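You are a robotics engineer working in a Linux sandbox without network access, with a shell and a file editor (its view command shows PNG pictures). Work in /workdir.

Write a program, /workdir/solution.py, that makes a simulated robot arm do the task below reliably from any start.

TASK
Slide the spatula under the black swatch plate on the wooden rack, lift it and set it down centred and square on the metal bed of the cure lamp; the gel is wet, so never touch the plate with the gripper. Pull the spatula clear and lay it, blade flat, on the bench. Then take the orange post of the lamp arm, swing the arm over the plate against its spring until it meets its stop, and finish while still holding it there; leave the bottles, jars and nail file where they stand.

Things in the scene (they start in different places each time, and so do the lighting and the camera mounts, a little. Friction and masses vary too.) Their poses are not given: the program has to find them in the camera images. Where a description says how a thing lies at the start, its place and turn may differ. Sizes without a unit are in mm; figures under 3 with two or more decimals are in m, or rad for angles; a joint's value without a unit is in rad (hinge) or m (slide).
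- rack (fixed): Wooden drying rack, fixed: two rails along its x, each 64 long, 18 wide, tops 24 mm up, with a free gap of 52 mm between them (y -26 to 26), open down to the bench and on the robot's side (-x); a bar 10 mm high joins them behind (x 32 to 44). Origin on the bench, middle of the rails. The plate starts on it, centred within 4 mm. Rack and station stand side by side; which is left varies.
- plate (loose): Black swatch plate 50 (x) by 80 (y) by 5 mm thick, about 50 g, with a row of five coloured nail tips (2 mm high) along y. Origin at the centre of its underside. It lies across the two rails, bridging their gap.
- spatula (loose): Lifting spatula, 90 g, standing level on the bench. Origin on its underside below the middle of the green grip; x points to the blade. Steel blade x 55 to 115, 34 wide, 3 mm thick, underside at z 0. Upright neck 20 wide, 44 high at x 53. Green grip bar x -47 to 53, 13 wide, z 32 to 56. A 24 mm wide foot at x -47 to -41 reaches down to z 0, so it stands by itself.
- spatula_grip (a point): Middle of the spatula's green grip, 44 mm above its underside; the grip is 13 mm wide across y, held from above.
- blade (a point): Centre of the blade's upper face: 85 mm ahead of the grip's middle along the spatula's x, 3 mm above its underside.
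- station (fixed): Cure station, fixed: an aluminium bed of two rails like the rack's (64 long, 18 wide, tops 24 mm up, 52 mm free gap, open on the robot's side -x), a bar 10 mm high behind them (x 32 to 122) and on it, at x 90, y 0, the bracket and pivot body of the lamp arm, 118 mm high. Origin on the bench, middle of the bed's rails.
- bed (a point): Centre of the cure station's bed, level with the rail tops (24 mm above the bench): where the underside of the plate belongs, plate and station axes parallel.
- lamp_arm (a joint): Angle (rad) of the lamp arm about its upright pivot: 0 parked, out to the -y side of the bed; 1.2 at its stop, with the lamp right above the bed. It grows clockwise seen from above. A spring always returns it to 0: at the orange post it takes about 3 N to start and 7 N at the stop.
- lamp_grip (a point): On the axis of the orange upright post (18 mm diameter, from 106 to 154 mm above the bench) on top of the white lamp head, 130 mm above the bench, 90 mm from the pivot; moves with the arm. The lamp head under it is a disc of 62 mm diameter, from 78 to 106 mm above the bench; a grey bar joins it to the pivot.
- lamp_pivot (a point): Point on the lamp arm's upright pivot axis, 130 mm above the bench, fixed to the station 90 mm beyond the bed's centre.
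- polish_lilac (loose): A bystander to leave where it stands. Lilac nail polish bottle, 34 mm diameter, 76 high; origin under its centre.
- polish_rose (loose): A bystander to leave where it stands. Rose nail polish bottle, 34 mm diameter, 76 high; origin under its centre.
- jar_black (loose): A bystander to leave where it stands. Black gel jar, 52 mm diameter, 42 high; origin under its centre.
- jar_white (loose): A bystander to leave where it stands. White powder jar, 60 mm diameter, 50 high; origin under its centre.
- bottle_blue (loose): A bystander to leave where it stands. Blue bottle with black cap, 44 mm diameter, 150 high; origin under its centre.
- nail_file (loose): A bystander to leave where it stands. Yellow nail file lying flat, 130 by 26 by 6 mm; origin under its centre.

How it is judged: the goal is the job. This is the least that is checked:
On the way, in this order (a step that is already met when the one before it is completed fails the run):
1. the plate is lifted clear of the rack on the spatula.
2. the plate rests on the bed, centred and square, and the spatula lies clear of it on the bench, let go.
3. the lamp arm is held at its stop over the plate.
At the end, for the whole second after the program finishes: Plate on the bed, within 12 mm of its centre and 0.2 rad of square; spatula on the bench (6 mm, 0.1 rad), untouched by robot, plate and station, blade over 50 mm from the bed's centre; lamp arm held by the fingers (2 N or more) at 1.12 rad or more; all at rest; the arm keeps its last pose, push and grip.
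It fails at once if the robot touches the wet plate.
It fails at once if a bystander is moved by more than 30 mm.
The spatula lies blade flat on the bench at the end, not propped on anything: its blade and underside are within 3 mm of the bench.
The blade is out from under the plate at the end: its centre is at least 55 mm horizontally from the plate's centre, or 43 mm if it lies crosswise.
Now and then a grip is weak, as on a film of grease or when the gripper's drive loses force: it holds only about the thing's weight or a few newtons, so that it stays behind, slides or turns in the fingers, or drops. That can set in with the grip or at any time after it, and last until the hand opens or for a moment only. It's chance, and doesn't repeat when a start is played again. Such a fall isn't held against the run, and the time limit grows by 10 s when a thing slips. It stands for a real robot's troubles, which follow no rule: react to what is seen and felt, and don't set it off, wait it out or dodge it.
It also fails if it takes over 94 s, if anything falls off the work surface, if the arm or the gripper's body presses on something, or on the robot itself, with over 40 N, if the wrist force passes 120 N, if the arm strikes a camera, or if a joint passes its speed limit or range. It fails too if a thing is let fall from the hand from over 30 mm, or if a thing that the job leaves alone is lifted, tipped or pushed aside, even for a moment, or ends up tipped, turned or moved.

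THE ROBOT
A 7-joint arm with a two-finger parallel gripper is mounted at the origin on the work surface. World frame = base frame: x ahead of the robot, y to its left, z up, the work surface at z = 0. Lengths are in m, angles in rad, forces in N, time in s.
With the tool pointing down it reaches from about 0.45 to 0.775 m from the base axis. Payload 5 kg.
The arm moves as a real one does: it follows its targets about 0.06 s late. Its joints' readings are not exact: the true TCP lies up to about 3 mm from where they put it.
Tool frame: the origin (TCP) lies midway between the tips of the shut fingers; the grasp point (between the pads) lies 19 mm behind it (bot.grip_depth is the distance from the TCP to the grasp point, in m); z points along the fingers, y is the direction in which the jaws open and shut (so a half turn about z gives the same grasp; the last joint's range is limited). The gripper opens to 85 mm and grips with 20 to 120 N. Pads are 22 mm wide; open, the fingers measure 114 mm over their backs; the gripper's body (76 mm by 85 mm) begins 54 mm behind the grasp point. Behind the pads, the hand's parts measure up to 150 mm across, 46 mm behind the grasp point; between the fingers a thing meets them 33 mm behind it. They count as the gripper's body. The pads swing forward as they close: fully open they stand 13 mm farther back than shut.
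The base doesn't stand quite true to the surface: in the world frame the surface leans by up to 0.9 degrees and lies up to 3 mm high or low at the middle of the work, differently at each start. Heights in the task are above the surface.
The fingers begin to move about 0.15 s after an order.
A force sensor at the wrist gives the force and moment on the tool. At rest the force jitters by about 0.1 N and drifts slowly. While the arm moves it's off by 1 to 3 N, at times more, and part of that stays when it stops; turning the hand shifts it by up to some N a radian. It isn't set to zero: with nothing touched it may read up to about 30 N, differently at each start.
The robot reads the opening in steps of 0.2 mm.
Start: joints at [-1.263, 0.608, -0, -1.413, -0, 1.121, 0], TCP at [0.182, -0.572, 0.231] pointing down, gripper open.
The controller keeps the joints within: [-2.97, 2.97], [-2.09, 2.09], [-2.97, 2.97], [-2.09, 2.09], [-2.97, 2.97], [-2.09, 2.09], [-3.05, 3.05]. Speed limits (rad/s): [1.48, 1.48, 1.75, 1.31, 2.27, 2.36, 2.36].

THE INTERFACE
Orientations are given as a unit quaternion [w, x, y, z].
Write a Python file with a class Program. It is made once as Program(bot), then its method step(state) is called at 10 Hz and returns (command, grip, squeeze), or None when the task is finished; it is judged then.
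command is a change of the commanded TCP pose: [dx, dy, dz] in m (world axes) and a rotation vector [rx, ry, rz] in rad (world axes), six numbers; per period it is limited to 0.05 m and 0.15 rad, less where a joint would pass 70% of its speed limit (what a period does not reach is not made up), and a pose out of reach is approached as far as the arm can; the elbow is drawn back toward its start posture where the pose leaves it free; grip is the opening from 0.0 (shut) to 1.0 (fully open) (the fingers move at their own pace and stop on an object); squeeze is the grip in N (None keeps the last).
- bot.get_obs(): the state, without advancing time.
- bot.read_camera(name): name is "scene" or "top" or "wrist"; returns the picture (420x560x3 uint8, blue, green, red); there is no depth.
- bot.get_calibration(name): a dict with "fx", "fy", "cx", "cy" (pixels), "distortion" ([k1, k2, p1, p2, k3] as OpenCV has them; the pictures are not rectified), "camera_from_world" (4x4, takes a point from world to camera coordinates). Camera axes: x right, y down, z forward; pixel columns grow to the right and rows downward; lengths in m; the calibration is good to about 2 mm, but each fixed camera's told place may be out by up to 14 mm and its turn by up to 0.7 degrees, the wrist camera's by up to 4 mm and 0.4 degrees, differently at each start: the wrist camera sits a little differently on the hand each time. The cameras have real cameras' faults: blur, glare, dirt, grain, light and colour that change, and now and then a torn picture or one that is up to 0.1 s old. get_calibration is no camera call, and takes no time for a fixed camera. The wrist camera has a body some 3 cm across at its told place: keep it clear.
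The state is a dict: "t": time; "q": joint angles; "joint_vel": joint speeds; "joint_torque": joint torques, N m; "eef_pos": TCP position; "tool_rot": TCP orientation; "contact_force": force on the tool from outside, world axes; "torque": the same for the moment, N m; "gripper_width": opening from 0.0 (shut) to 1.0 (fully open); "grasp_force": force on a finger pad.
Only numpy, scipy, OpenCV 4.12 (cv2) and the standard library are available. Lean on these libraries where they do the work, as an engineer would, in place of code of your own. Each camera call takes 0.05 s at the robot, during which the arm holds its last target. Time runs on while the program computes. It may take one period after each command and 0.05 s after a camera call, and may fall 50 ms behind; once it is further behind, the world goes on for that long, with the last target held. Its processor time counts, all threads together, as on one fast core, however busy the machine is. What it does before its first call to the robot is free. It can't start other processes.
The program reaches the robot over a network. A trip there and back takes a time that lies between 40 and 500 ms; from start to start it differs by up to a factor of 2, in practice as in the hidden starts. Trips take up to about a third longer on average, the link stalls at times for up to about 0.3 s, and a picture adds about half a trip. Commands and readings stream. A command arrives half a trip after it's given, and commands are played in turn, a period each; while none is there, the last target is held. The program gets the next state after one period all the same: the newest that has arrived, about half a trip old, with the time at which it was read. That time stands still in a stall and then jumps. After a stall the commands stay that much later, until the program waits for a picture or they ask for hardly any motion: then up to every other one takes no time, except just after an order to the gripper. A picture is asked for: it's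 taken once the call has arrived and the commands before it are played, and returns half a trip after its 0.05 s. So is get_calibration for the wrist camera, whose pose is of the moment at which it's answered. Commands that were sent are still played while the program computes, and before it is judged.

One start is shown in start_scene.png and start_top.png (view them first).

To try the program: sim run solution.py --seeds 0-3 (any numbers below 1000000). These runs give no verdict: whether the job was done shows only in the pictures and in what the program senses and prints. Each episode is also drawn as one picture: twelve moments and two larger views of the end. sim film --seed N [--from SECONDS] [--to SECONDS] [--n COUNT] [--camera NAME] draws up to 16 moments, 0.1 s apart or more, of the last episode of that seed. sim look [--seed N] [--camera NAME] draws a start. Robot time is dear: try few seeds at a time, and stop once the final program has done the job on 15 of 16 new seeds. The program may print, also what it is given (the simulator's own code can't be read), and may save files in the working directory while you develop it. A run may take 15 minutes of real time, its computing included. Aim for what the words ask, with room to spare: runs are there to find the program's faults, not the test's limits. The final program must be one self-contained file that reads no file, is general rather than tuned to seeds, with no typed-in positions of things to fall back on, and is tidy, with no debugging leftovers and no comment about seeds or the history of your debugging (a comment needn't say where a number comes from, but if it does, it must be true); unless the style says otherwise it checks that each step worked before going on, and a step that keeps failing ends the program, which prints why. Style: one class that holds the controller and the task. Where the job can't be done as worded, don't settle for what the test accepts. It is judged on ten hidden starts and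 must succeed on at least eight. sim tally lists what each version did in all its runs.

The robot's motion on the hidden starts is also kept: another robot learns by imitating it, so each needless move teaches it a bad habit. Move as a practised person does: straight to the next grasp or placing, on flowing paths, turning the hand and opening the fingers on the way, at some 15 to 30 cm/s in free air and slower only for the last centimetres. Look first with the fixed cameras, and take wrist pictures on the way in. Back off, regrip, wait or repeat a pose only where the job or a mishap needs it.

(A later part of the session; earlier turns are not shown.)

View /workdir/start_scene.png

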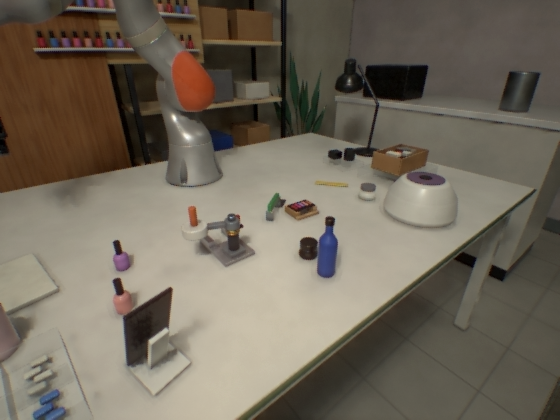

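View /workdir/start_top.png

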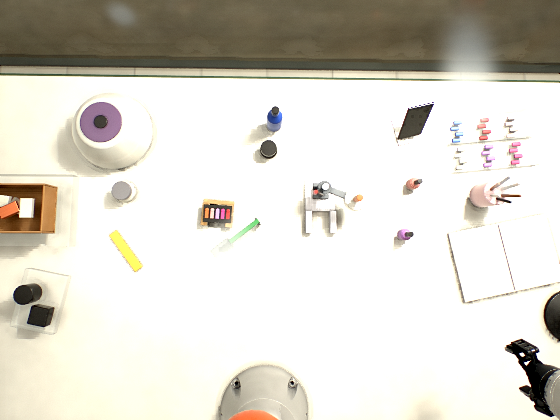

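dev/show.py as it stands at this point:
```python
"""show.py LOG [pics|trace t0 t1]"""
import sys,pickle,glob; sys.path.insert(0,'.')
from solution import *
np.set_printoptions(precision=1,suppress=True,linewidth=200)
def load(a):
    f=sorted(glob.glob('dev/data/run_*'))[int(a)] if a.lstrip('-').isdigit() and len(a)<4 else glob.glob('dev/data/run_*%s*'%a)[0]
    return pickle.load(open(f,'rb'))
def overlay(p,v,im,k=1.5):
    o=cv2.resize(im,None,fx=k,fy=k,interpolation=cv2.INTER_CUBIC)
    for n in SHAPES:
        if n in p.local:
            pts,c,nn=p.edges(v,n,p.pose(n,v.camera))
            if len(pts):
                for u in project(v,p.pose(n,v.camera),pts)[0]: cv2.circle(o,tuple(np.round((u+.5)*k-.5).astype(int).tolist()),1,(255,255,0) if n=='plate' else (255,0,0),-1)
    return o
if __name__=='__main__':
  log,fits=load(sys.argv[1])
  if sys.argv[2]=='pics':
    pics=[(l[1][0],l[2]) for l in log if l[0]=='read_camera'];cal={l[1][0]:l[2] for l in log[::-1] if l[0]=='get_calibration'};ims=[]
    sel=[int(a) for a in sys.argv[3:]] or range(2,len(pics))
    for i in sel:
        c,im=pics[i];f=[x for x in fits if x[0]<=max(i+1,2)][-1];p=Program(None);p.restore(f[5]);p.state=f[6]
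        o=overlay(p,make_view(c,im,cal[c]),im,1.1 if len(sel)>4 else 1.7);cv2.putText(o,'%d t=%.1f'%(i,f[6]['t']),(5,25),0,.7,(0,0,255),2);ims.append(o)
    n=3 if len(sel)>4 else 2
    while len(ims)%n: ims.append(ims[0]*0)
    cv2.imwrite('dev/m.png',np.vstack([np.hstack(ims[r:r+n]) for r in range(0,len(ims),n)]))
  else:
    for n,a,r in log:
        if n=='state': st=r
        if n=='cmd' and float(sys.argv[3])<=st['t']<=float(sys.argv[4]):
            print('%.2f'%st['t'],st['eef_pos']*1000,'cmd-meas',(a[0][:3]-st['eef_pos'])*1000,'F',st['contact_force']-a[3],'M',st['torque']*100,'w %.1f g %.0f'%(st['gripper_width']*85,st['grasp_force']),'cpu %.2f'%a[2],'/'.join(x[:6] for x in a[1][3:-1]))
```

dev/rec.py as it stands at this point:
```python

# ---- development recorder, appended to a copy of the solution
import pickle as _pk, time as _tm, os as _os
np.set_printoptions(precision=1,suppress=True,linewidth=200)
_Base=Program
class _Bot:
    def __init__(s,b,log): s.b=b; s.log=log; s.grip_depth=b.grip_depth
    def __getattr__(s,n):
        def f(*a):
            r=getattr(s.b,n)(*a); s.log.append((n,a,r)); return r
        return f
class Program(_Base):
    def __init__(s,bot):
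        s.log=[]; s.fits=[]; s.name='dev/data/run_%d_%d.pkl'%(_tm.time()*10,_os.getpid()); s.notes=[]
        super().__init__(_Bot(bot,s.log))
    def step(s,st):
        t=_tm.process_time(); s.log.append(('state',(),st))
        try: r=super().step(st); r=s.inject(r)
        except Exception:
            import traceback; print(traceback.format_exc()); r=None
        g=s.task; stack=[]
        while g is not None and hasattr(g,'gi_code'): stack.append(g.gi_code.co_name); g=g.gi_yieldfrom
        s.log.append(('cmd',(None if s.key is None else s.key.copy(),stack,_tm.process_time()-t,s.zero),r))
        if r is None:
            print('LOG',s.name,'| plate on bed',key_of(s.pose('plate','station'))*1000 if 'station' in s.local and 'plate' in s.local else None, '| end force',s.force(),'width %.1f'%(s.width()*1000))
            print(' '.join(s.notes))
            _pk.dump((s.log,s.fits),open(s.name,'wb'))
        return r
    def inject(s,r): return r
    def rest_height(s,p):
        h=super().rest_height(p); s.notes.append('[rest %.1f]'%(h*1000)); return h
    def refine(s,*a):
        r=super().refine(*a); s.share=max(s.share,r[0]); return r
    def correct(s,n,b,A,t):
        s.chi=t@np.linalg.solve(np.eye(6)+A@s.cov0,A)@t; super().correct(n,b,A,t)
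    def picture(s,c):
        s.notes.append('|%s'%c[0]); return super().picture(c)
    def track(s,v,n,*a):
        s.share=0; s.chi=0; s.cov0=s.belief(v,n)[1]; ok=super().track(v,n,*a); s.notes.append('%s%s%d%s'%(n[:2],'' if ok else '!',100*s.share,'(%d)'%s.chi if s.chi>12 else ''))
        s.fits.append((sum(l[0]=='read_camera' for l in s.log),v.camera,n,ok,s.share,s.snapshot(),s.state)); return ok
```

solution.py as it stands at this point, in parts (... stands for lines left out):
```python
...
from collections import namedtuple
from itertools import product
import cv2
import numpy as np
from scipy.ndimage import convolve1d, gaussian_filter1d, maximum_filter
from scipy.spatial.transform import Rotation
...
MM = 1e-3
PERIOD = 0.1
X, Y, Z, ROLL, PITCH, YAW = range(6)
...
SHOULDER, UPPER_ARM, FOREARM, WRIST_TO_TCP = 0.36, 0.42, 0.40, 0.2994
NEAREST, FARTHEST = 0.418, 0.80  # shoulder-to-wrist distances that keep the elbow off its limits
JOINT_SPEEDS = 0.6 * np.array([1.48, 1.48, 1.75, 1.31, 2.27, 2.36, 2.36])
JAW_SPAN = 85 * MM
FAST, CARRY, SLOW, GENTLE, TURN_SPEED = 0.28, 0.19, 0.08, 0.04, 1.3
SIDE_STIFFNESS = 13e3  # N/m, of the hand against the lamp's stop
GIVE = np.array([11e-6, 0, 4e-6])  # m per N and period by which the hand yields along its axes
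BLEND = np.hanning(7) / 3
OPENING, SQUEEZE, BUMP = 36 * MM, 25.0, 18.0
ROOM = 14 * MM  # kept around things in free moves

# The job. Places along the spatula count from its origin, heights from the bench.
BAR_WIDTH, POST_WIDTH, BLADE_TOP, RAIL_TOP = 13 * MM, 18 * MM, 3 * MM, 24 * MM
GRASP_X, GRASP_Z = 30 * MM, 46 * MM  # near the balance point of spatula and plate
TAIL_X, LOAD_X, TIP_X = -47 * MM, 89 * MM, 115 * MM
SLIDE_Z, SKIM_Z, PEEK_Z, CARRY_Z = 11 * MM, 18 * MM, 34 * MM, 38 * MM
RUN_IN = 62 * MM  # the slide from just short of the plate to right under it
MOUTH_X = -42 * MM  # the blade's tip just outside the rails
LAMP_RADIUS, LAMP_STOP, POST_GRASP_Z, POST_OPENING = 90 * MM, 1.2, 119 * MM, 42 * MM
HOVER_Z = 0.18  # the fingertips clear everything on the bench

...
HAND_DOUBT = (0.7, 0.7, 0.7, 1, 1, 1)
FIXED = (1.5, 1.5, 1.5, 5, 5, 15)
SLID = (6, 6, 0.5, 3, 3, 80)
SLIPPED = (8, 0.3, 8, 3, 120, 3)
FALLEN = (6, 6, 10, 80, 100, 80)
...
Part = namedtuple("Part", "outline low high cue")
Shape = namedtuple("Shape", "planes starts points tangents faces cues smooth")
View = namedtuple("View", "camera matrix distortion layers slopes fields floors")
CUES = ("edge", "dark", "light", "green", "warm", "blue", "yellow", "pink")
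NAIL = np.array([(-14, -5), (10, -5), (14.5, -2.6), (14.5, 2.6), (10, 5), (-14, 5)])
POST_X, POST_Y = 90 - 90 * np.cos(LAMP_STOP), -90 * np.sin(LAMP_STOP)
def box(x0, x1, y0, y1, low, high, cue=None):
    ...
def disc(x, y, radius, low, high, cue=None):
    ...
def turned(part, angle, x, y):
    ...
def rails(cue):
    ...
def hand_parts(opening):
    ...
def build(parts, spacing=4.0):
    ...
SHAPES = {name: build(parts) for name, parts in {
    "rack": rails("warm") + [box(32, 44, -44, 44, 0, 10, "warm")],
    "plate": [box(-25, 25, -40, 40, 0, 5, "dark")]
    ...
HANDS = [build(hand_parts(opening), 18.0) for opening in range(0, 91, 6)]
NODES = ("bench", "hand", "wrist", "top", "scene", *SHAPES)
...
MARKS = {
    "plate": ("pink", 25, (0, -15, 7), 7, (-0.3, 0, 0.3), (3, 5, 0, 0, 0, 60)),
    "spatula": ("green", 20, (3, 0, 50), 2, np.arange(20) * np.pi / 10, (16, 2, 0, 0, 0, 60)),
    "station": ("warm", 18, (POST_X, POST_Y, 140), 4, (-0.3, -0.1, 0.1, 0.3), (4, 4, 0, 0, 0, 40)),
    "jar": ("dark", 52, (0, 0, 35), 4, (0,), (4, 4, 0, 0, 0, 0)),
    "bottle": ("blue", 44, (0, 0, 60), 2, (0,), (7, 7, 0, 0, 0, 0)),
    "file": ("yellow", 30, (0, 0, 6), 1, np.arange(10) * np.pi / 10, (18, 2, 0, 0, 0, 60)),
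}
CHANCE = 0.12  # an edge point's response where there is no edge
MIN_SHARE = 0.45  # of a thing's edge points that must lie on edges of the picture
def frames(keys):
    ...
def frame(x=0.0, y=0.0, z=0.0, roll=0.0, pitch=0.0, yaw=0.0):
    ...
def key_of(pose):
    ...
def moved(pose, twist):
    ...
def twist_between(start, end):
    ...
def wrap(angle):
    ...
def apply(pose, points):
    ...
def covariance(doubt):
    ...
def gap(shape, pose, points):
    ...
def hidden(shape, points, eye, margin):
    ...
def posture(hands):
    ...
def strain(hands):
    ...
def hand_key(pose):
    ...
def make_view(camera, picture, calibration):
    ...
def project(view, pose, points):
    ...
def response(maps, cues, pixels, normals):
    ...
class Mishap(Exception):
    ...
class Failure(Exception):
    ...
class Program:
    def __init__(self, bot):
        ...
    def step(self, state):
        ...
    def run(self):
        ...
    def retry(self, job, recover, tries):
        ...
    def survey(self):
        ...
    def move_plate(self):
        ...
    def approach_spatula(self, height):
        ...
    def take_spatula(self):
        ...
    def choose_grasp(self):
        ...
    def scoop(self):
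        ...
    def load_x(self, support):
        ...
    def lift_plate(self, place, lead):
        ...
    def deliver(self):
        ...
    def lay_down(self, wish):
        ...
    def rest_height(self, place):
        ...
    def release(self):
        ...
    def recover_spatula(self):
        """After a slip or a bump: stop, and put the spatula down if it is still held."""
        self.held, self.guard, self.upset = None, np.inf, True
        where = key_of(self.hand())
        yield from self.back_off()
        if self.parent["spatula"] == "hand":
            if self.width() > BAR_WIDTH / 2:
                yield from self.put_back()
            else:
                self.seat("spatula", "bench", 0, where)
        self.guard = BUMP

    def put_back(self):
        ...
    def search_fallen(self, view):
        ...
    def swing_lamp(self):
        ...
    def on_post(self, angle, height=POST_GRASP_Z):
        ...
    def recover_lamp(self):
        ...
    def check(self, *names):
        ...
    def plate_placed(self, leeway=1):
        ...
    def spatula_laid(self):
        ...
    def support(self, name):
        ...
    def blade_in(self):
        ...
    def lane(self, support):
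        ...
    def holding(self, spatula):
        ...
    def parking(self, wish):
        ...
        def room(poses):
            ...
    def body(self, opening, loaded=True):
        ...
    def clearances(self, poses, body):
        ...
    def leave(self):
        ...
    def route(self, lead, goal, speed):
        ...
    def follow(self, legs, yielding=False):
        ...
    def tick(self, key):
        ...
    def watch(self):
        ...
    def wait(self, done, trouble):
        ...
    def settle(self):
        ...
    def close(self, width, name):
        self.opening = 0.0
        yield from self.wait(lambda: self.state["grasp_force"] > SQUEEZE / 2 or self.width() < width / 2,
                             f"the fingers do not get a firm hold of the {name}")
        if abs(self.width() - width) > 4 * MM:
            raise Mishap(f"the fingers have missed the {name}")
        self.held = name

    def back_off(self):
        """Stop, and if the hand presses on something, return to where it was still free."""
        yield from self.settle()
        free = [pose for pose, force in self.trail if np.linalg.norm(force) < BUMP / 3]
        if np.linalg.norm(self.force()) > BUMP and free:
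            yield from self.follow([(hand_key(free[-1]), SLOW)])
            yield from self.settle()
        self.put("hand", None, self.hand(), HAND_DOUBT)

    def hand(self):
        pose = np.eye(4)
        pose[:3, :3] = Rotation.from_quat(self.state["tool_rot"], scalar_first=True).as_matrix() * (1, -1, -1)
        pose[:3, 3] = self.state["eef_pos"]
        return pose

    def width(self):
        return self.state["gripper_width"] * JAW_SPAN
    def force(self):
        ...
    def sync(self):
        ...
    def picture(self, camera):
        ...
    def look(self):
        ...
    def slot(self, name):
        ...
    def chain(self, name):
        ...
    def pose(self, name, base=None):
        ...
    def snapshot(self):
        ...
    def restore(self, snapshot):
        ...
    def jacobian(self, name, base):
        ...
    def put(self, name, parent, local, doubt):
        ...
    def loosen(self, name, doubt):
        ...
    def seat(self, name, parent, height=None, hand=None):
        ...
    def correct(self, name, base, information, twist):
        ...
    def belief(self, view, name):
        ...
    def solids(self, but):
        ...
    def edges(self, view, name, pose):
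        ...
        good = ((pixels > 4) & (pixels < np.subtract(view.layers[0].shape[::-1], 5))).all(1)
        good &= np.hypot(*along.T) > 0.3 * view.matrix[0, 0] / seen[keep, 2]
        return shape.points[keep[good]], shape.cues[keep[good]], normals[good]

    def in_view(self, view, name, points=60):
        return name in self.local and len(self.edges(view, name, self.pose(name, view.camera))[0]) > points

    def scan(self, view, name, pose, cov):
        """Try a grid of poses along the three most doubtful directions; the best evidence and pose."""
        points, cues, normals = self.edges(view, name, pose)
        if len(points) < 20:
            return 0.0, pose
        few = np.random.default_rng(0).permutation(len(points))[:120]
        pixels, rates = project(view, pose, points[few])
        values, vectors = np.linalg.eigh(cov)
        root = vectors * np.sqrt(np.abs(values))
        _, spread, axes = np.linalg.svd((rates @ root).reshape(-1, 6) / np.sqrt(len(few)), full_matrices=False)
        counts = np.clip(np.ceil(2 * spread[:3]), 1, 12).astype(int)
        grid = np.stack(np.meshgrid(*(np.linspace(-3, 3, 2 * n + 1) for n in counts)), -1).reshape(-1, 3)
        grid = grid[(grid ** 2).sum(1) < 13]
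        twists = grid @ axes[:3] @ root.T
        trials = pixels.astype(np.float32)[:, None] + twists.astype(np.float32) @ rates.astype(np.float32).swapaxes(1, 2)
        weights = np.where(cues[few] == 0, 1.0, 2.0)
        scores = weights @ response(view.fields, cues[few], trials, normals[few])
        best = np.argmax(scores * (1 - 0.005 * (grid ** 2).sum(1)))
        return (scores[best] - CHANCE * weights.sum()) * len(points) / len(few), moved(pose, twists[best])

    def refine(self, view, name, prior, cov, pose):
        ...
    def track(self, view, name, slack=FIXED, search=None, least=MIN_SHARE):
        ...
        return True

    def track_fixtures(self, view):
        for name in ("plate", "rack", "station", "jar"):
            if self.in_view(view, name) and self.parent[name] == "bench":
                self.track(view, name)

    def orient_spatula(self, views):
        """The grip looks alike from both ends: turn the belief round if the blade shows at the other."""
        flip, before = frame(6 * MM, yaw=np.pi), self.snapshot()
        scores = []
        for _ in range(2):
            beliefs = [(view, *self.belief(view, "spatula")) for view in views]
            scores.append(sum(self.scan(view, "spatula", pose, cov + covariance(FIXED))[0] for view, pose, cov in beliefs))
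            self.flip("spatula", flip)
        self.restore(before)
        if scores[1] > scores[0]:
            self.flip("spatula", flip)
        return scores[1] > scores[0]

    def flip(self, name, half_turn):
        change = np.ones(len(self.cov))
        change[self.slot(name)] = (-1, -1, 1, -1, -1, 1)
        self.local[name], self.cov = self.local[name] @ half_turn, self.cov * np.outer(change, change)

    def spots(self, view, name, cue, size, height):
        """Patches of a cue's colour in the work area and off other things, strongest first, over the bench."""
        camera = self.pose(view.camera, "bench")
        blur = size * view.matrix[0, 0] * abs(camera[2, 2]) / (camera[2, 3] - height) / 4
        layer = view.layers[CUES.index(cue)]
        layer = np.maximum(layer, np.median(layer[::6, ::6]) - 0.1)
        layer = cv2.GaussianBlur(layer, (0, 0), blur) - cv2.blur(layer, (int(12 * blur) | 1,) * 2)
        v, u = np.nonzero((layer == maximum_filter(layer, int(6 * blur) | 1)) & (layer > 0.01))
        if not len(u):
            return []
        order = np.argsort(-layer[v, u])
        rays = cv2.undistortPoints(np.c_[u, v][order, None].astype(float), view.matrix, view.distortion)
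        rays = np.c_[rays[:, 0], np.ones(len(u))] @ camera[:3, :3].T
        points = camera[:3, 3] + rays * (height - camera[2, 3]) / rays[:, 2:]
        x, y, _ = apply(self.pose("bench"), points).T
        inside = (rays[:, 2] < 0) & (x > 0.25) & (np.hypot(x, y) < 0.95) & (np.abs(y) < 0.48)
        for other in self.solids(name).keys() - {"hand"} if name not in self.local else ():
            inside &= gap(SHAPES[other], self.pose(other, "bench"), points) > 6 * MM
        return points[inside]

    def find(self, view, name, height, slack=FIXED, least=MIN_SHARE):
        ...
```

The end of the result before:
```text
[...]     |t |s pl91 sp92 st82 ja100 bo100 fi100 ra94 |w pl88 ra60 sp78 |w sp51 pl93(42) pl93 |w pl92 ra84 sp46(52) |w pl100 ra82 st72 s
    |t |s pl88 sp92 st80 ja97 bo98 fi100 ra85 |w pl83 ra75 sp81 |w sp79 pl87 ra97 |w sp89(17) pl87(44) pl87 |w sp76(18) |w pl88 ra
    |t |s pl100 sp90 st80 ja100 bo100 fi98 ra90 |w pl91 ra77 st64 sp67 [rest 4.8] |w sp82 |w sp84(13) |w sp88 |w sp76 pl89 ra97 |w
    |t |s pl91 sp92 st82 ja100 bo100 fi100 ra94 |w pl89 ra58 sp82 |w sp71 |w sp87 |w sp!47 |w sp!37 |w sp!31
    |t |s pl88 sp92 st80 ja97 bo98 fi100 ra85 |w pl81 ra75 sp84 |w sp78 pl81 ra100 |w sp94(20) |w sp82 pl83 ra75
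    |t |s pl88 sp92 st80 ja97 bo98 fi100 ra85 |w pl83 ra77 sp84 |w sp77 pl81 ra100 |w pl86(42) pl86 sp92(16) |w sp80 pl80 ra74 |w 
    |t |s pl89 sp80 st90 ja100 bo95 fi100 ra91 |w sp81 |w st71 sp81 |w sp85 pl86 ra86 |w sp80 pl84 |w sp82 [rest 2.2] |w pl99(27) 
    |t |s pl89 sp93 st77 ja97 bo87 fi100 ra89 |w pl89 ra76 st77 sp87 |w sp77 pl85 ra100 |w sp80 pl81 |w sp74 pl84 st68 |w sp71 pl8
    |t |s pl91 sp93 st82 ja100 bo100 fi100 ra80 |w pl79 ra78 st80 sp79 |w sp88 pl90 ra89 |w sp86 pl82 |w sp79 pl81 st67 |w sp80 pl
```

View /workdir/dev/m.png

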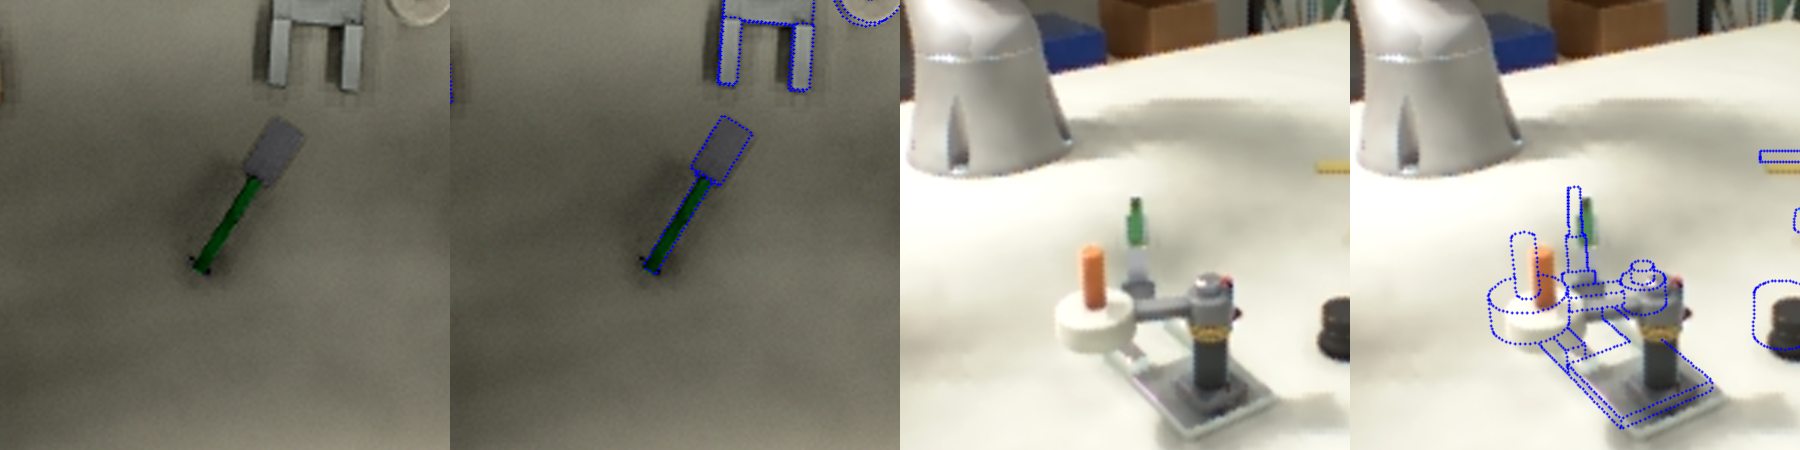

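```bash
cd /workdir; cat > dev/t_ori.py <<'E'
import sys; sys.path.insert(0,'dev')
from show import *
for fn in sorted(glob.glob('dev/data/run_*')):
    log,fits=pickle.load(open(fn,'rb'))
    pics=[(l[1][0],l[2]) for l in log if l[0]=='read_camera'];cal={l[1][0]:l[2] for l in log[::-1] if l[0]=='get_calibration'}
    if pics[1][0]!='scene': continue
    f=[x for x in fits if x[0]<=2][-1];p=Program(None);p.restore(f[5]);p.state=f[6]
    truth=[x for x in fits if x[2]=='spatula' and x[1]=='wrist'][0];q=Program(None);q.restore(truth[5])
    if q.pose('spatula')[:3,0]@p.pose('spatula')[:3,0]<0: p.flip('spatula',frame(.006,yaw=np.pi));w='TOPWRONG'
    else: w=''
    vs=[make_view(c,im,cal[c]) for c,im in pics[:3]];out=[]
    for reg in (0,1):
      if reg:
        print('   reg',[p.track(vs[1],n) for n in ('station','plate')],end=' ')
      sc=[]
      for _ in range(2):
        sc.append([p.scan(v,'spatula',b[0],b[1]+covariance(FIXED))[0] for v in vs[:2] for b in [p.belief(v,'spatula')]]);p.flip('spatula',frame(.006,yaw=np.pi))
      print(fn[-10:] if not reg else '',np.array(sc).T.ravel(),w,end=' ')
    print()
E
python3 dev/t_ori.py; sed -n 1,40p dev/t_see.py
```

```text
_14347.pkl [ 78.8 114.6  76.  110.8] TOPWRONG    reg [True, True]  [ 78.6 114.7  76.8 108.3] TOPWRONG 
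_16091.pkl [105.9  72.   82.1  66.6]     reg [True, False]  [106.   72.1  81.5  68.8]  
_16092.pkl [ 84.9  57.4 105.1  77.5]     reg [True, True]  [ 84.7  56.5 107.2  80.1]  
_16093.pkl [105.3  79.3  91.7 102.9]     reg [True, True]  [105.2  79.2  93.6 103.5]  
_19425.pkl [ 68.4  58.5 110.3  77.8]     reg [True, True]  [ 68.5  58.5 111.3  78.1]  
_19426.pkl [113.8  69.6 110.   90.7]     reg [True, True]  [114.   70.7 113.7  95.2]  
_19429.pkl [110.7  72.6  80.5  56.2]     reg [True, True]  [110.8  72.6  81.5  52.6]  
_19430.pkl [74.8 45.5 99.4 73.7]     reg [True, True]  [ 75.   45.6 102.   73.3]  
_25408.pkl [110.7  72.6  80.5  56.2]     reg [True, True]  [110.8  72.6  81.5  52.6]  
_26412.pkl [84.8 62.7 92.4 74.2]     reg [True, True]  [84.7 62.5 93.  71.1]  
_27403.pkl [111.8  83.3 127.8  92.7]     reg [True, True]  [111.8  83.3 127.3  92.1]  
_28520.pkl [110.7  72.6  80.5  56.2]     reg [True, True]  [110.8  72.6  81.5  52.6]  
_29578.pkl [84.8 62.7 92.4 74.2]     reg [True, True]  [84.7 62.5 93.  71.1]  
_30486.pkl [111.8  83.3 127.8  92.7]     reg [True, True]  [111.8  83.3 127.3  92.1]  
_32230.pkl [111.8  83.3 127.8  92.7]     reg [True, True]  [111.8  83.3 127.3  92.1]  
16_840.pkl [84.9 72.9 61.9 84.3]     reg [True, True]  [84.8 72.8 63.8 81. ]  
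9_2038.pkl [ 94.5  65.8 101.4  83.8]     reg [True, True]  [ 94.2  65.8 101.2  88.5]  
0_3182.pkl [97.7 74.8 90.2 78.6]     reg [True, True]  [97.7 74.8 92.5 82.4]  
import pickle,glob,sys,time
src=open('dev/part_head.py').read()+open('dev/part_const.py').read()+"class P:\n"+open('dev/part_see.py').read()
exec(src)
np.set_printoptions(precision=2,suppress=True,linewidth=200)
sh,log=pickle.load(open(sorted(glob.glob('dev/data/probe*'))[0],'rb'))
def hand(o):
    M=np.eye(4);M[:3,:3]=Rotation.from_quat(o['tool_rot'],scalar_first=True).as_matrix()@np.diag([1,-1,-1]);M[:3,3]=o['eef_pos'];return M
def new():
    p=P();p.local={};p.parent={};p.cov=np.zeros((6*len(NODES),)*2);p.hands={};p.state=sh[0][3]
    p.put('bench',None,frame(.6),(0,0,2,8,8,0));p.put('hand',None,hand(sh[0][3]),(.7,.7,.7,1,1,1))
    p.put('top',None,np.linalg.inv(sh[0][2]['camera_from_world']),(8,8,8,7,7,7))
    p.put('wrist','hand',np.linalg.inv(sh[2][2]['camera_from_world']@hand(sh[2][3])),(2.3,2.3,2.3,4,4,4))
    return p
def draw(p,v,im,k=3):
    o=cv2.resize(im,None,fx=k,fy=k,interpolation=cv2.INTER_CUBIC)
    for n in SHAPES:
        if n in p.local:
            pts,c,nn=p.edges(v,n,p.pose(n,v.camera))
            if len(pts):
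                for u in project(v,p.pose(n,v.camera),pts)[0]: cv2.circle(o,tuple(np.round((u+.5)*k-.5).astype(int).tolist()),1,(255,0,0) if n!='bottle' else (0,0,255),-1)
    return o
old=P.refine
def ref(s,v,n,*a):
    r=old(s,v,n,*a); s.last=r[0]; return r
P.refine=ref
def top(p,im):
    v=make_view('top',im,sh[0][2]);out={}
    for n in ('plate','spatula','station','jar','bottle','lilac','rose','file'):
        p.last=0;ok=p.find(v,n,.024*(n=='plate'));out[n]=(ok,round(float(p.last),2))
        if n=='plate' and ok:
            p.put('rack','plate',frame(z=-.024),(2.5,2.5,.1,1,1,30));p.attach('rack','bench',np.zeros(6));ok=p.track(v,'rack');out['rack']=(ok,round(float(p.last),2))
    return v,out
if __name__=='__main__':
    p=new();t=time.time();v,out=top(p,sh[0][1]);print(out,time.time()-t)
    ims=[draw(p,v,sh[0][1],6)[500:1760,700:2380]]
    for n,im,c,o,o2 in sh[3:]:
        p.state=o2;p.put('hand',None,hand(o2),(.7,.7,.7,1,1,1));t=time.time();v=make_view('wrist',im,c);print('view',time.time()-t)
        for n in ('spatula','plate','station','rack','jar'):
            t=time.time();ok=p.track(v,n);print(n,ok,round(p.last,2),twist_of(p.pose(n))*1000,round(time.time()-t,3))
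        print('bench',twist_of(p.pose('bench'))*1000,p.local['wrist'][:3,3]*1000)
```

```bash
cd /workdir; cat > dev/t_ori2.py <<'E'
import sys,os; sys.path.insert(0,'dev')
from show import *
log,_=load('_840');cal={l[1][0]:l[2] for l in log[::-1] if l[0]=='get_calibration'};obs=[l[2] for l in log if l[0]=='get_obs'][0]
class B:
    def get_calibration(s,n): return cal[n]
    def get_obs(s): return obs
    def read_camera(s,n):
        f=f'dev/looks/{n}_{s.seed}.png'
        return cv2.imread(f if os.path.exists(f) else f'dev/looks/top_{s.seed}.png')
class P(Program):
    def orient_spatula(s,views):
        s.views=views;sc=[]
        for _ in range(2):
            sc.append([s.scan(v,'spatula',b[0],b[1]+covariance(FIXED))[0] for v in views for b in [s.belief(v,'spatula')]]);s.flip('spatula',frame(.006,yaw=np.pi))
        s.m=np.subtract(*sc)
res=[]
for seed in range(160):
    b=B();b.seed=seed;p=P(b)
    try: p.survey()
    except Failure as e: print(seed,e);continue
    has=os.path.exists(f'dev/looks/scene_{seed}.png')
    v=p.views[0];u,t=project(v,p.pose('spatula','top'),np.array([[0,0,.03],[.14,0,0]]))[0]
    im=b.read_camera('top');cv2.circle(im,tuple(t.astype(int).tolist()),2,(0,0,255),-1)
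    im=cv2.resize(cv2.getRectSubPix(im,(110,110),tuple(map(float,u))),None,fx=2.1,fy=2.1,interpolation=cv2.INTER_CUBIC)
    cv2.putText(im,'%d t%.0f s%s'%(seed,p.m[0],'%.0f'%p.m[1] if has else '-'),(5,20),0,.6,(0,0,255),2);res.append((p.m[0],seed,p.m[1] if has else np.nan,im))
res.sort(key=lambda r:r[0]);print([(round(a),b,round(c) if c==c else None) for a,b,c,_ in res[:70]])
ims=[r[3] for r in res[:32]]
cv2.imwrite('dev/m.png',np.vstack([np.hstack(ims[r*8:r*8+8]) for r in range(4)]))
E
OMP_NUM_THREADS=1 python3 dev/t_ori2.py
```

View /workdir/dev/m.png

```text
[(-16, 93, -28), (-15, 156, None), (-8, 130, -24), (-5, 47, 29), (-2, 22, -29), (0, 90, -12), (1, 56, 17), (3, 87, 18), (3, 117, -23), (5, 76, -18), (5, 126, 28), (7, 27, None), (7, 53, None), (7, 115, None), (8, 143, 28), (8, 119, 29), (8, 152, None), (9, 28, None), (9, 91, None), (10, 41, None), (10, 99, 16), (10, 80, None), (11, 106, 24), (11, 114, None), (11, 29, None), (11, 94, 10), (11, 12, None), (11, 8, -21), (12, 13, None), (12, 137, None), (12, 145, None), (12, 125, None), (12, 31, 33), (12, 63, None), (13, 128, None), (13, 61, None), (13, 127, None), (13, 7, None), (13, 4, 10), (14, 44, None), (14, 66, None), (14, 132, None), (15, 77, 17), (15, 85, None), (15, 139, None), (15, 52, None), (16, 123, None), (16, 46, None), (16, 144, 20), (17, 39, None), (17, 24, None), (17, 20, None), (17, 73, 32), (17, 92, None), (17, 153, 37), (17, 9, None), (18, 23, None), (18, 54, None), (18, 109, None), (18, 159, None), (18, 86, None), (19, 74, None), (19, 78, None), (19, 18, None), (19, 101, None), (19, 102, None), (20, 84, None), (20, 97, None), (20, 21, None), (20, 15, None)]
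```

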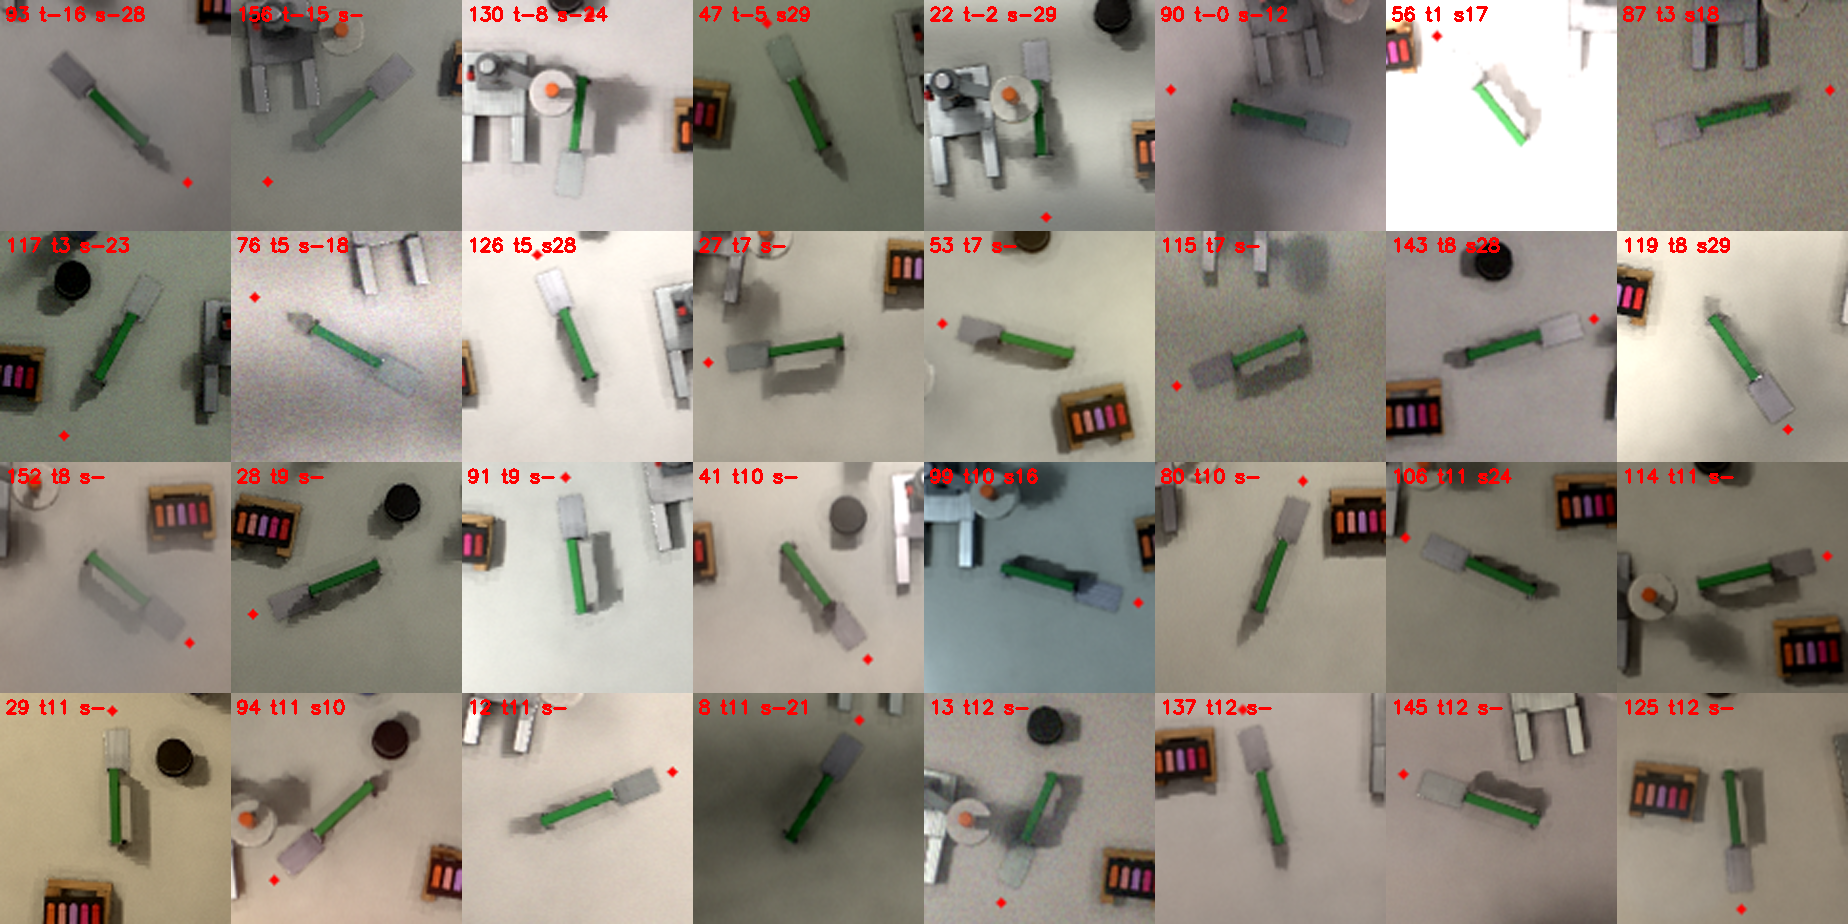

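```bash
cd /workdir; cat > dev/t_ori3.py <<'E'
src=open('dev/t_ori2.py').read().split('class P(')[0];exec(src)
wrong={93,156,130,22,90,87,117,76}
class P(Program):
    only=False
    def edges(s,v,n,pose):
        r=super().edges(v,n,pose)
        if s.only: k=r[0][:,0]>.056; r=[a[k] for a in r]
        return r
    def orient_spatula(s,views):
        s.views=views;sc=[]
        for _ in range(2):
            row=[]
            for v in views:
                pose,cov=s.belief(v,'spatula');e,pose=s.scan(v,'spatula',pose,cov+covariance(FIXED));row.append(e)
                s.only=True
                for d in ((1,1,0,0,0,10),(2,1.5,0,0,0,20)): row.append(s.scan(v,'spatula',pose,covariance(d))[0])
                s.only=False
            sc.append(row);s.flip('spatula',frame(.006,yaw=np.pi))
        s.m=np.subtract(*sc)
res=[]
for seed in range(160):
    b=B();b.seed=seed;p=P(b);p.survey()
    m=p.m*(-1 if seed in wrong else 1)
    if not os.path.exists(f'dev/looks/scene_{seed}.png'): m[3:]=np.nan
    res.append(np.r_[seed,m])
res=np.array(res);print(res[np.argsort(res[:,3])][:25]);print();print(res[np.argsort(res[:,6])][:10]);print(np.nanmedian(res,0))
E
OMP_NUM_THREADS=1 python3 dev/t_ori3.py
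```

```text
[[ 87.   -3.   -0.8  -2.6 -17.8 -11.9 -12.1]
 [ 47.   -4.5  -0.9  -2.   28.6  32.7  32. ]
 [117.   -3.3  -1.3  -1.5  22.8  18.2  17. ]
 [143.    8.    5.4   2.8  28.4  30.7  31.8]
 [ 76.   -4.7   3.2   3.   18.2  16.1  15.9]
 [119.    8.    6.6   5.   28.9  32.1  31. ]
 [ 56.    0.6   3.1   5.5  16.8  18.   19.4]
 [127.   13.    9.9   6.1   nan   nan   nan]
 [106.   10.9   7.4   6.5  23.6  27.2  26.6]
 [126.    4.8   8.    7.1  27.7  38.4  39.4]
 [ 22.    1.9   8.5   7.3  28.7  20.8  20.8]
 [ 85.   14.7  11.2   7.9   nan   nan   nan]
 [ 94.   11.2   8.5   8.   10.4  15.5  16.7]
 [156.   14.5  11.7   8.4   nan   nan   nan]
 [139.   15.2   9.6   8.5   nan   nan   nan]
 [ 80.   10.4   8.6   8.7   nan   nan   nan]
 [ 13.   11.8   9.5   9.1   nan   nan   nan]
 [137.   11.9  11.    9.5   nan   nan   nan]
 [  4.   13.2   9.8   9.6  10.2  15.4  19.5]
 [145.   11.9   9.3   9.8   nan   nan   nan]
 [ 63.   12.1  15.8  10.2   nan   nan   nan]
 [ 84.   19.6  14.5  10.3   nan   nan   nan]
 [115.    7.5  11.4  11.2   nan   nan   nan]
 [ 12.   11.3  14.4  11.4   nan   nan   nan]
 [ 36.   22.   16.   12.3   nan   nan   nan]]

[[ 87.   -3.   -0.8  -2.6 -17.8 -11.9 -12.1]
 [  8.   11.5  13.9  13.2 -20.9 -10.2 -10.2]
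 [ 71.   23.8  29.2  26.   14.2   2.4   1.6]
 [ 58.   22.2  21.6  20.9  20.   12.4  10.8]
 [ 99.   10.4  14.3  14.   15.9  14.4  14. ]
 [ 76.   -4.7   3.2   3.   18.2  16.1  15.9]
 [ 90.    0.4  14.5  13.7  12.2  18.3  16.3]
 [ 94.   11.2   8.5   8.   10.4  15.5  16.7]
 [117.   -3.3  -1.3  -1.5  22.8  18.2  17. ]
 [ 56.    0.6   3.1   5.5  16.8  18.   19.4]]
[79.5 21.4 23.4 22.4 21.4 20.7 19.7]
```

```bash
cd /workdir; cat > dev/t_ori4.py <<'E'
import sys; sys.path.insert(0,'dev')
from show import *
class P(Program):
    only=False
    def edges(s,v,n,pose):
        r=super().edges(v,n,pose)
        if s.only: k=r[0][:,0]>.056; r=[a[k] for a in r]; s.n=k.sum()
        return r
for fn in sorted(glob.glob('dev/data/run_*')):
    log,fits=pickle.load(open(fn,'rb'))
    pics=[(l[1][0],l[2]) for l in log if l[0]=='read_camera'];cal={l[1][0]:l[2] for l in log[::-1] if l[0]=='get_calibration'}
    f=[x for x in fits if x[2]=='spatula' and x[1]=='wrist'][0];p=P(None);p.restore(f[5]);p.state=f[6];v=make_view(*pics[f[0]-1],cal['wrist'])
    row=[]
    for _ in range(2):
        pose,cov=p.belief(v,'spatula');e,pose=p.scan(v,'spatula',pose,cov+covariance(FIXED));p.only=True;row+=[e,p.scan(v,'spatula',pose,covariance((1,1,0,0,0,10)))[0],p.n];p.only=False;p.flip('spatula',frame(.006,yaw=np.pi))
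    print(fn[-10:],np.array(row))
E
python3 dev/t_ori4.py
```

```text
_14347.pkl [49.2  0.   0.  82.2 32.5 61. ]
_16091.pkl [89.  26.7 53.  61.1  0.   1. ]
_16092.pkl [91.2 32.  53.  57.8  0.   2. ]
_16093.pkl [81.6 32.7 61.  53.6  0.   0. ]
_19425.pkl [45.5 12.3 40.  36.3  0.  14. ]
_19426.pkl [126.3  41.9  61.   70.8   0.    6. ]
_19429.pkl [98.2 25.1 53.  65.6  2.5 26. ]
_19430.pkl [73.7 20.2 46.  47.   0.   0. ]
_25408.pkl [98.6 25.1 53.  65.8  2.5 26. ]
_26412.pkl [76.4 18.3 53.  64.5  0.   2. ]
_27403.pkl [72.3 22.5 53.  49.4  0.   0. ]
_28520.pkl [99.2 25.2 53.  66.   2.7 26. ]
_29578.pkl [75.3 17.6 53.  62.2  0.   3. ]
_30486.pkl [72.3 22.1 53.  49.8  0.   0. ]
_32230.pkl [73.2 22.7 53.  50.1  0.   0. ]
16_840.pkl [86.5  0.   5.  70.6 -2.4 53. ]
9_2038.pkl [82.6 30.4 61.  49.5  0.   0. ]
0_3182.pkl [81.2 31.1 53.  50.6  0.   0. ]
```

```bash
cd /workdir; cat dev/ed.py; python3 - <<'E'
import sys; sys.path.insert(0,'dev')
from ed import Ed
e=Ed()
e.rep('''    def scan(self, view, name, pose, cov):
        """Try a grid of poses along the three most doubtful directions; the best evidence and pose."""
        points, cues, normals = self.edges(view, name, pose)
''','''    def scan(self, view, name, pose, cov, beyond=-np.inf):
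        """Try a grid of poses along the three most doubtful directions; the best evidence and pose."""
        edges = self.edges(view, name, pose)
        points, cues, normals = (values[edges[0][:, X] > beyond] for values in edges)
''')
e.between('    def orient_spatula(','    def spots(','''    def orient_spatula(self, views):
        """The grip looks alike from both ends: turn the belief round if the blade shows at the other."""
        before, scores = self.snapshot(), [0.0, 0.0]
        for end in range(2):
            for view in views:
                pose, cov = self.belief(view, "spatula")
                whole, pose = self.scan(view, "spatula", pose, cov + covariance(FIXED))
                scores[end] += whole / 6 + self.scan(view, "spatula", pose, covariance((1, 1, 0, 0, 0, 10)), HEEL_X)[0]
            self.flip_spatula()
        self.restore(before)
        if scores[1] > scores[0]:
            self.flip_spatula()

    def flip_spatula(self):
        change = np.ones(len(self.cov))
        change[self.slot("spatula")] = (-1, -1, 1, -1, -1, 1)
        self.cov = self.cov * np.outer(change, change)
        self.local["spatula"] = self.local["spatula"] @ frame(6 * MM, yaw=np.pi)

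''')
e.rep("TAIL_X, LOAD_X, TIP_X = -47 * MM, 89 * MM, 115 * MM","TAIL_X, HEEL_X, LOAD_X, TIP_X = -47 * MM, 56 * MM, 89 * MM, 115 * MM")
e.rep('''        where = key_of(self.hand())
        yield from self.back_off()
        if self.parent["spatula"] == "hand":
            if self.width() > BAR_WIDTH / 2:
                yield from self.put_back()
            else:
                self.seat("spatula", "bench", 0, where)
''','''        where = key_of(self.hand())
        push = yield from self.back_off()
        if self.parent["spatula"] == "hand":
            if self.width() < BAR_WIDTH / 2:
                self.seat("spatula", "bench", 0, where)
            elif push[Z] > max(BUMP / 2, 0.6 * np.linalg.norm(push)):  # it has touched down already
                yield from self.release()
            else:
                yield from self.put_back()
''')
e.between('    def back_off(','    def hand(','''    def back_off(self):
        """Stop, and if the hand presses on something, return to where it was free; the hardest push felt."""
        yield from self.settle()
        free = max((i for i, (_, force) in enumerate(self.trail) if np.linalg.norm(force) < BUMP / 3), default=0)
        push = max((force for _, force in self.trail[max(free - 5, 0):]), key=np.linalg.norm)
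        if np.linalg.norm(self.force()) > BUMP:
            yield from self.follow([(hand_key(self.trail[free][0]), SLOW)])
            yield from self.settle()
        self.put("hand", None, self.hand(), HAND_DOUBT)
        return push

''')
e.save()
E
python3 - <<'E'
s=open('/workdir/dev/rec.py').read()
s=s.replace("    def inject(s,r): return r\n","    def inject(s,r): return r\n    def recover_spatula(s):\n        _pk.dump((s.log,s.fits),open(s.name,'wb'))\n        yield from super().recover_spatula()\n")
open('/workdir/dev/rec.py','w').write(s)
E
. dev/inj.sh; inj 6 scoop 14 3 14
```

```text
class Ed:
    def __init__(s,p='/workdir/solution.py'): s.p=p; s.s=open(p).read()
    def rep(s,a,b):
        assert s.s.count(a)==1,(s.s.count(a),a)
        s.s=s.s.replace(a,b)
    def between(s,a,b,new):
        i=s.s.index(a); j=s.s.index(b,i); s.s=s.s[:i]+new+s.s[j:]
    def save(s): open(s.p,'w').write(s.s)
seed 6: ran (41.54 s, 0.88 s of it while the program computed)
  peaks (forces smoothed over 0.04 s; joint_speed as a share of its limit): {'wrist_N': 83.89, 'joint_speed': 0.53}
  printed:
    7.8 s: INJECT scoop
    9.6 s: the spatula has slipped in the fingers
    11.2 s: the hand has bumped into something
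    17.6 s: the spatula has slipped in the fingers
    Done: the plate is on the bed and the lamp is held at its stop.
    LOG dev/data/run_17992211724_5219.pkl | plate on bed [ 0.7 -1.1 24.2 -0.7 -1.9  1.6] | end force [ -0.2 -12.4   0.8] width 17.1
    |t |s pl91 sp92 st82 ja100 bo100 fi100 ra94 |w pl88 ra58 sp78 |w sp68(42) pl89(13) ra92 |w sp70 |w sp74 |w sp79(34) pl90 ra88 |w sp82 [rest 5.0] |w sp80 |w sp75(18) pl86 ra80 |w sp75 pl84 |w sp63 pl84 st66 |w sp72 pl81 st68 [rest 2.4] |w st66 pl95 sp85
seed 6 drawn, picture: /workdir/pics/film_21_6.png
1 run
```

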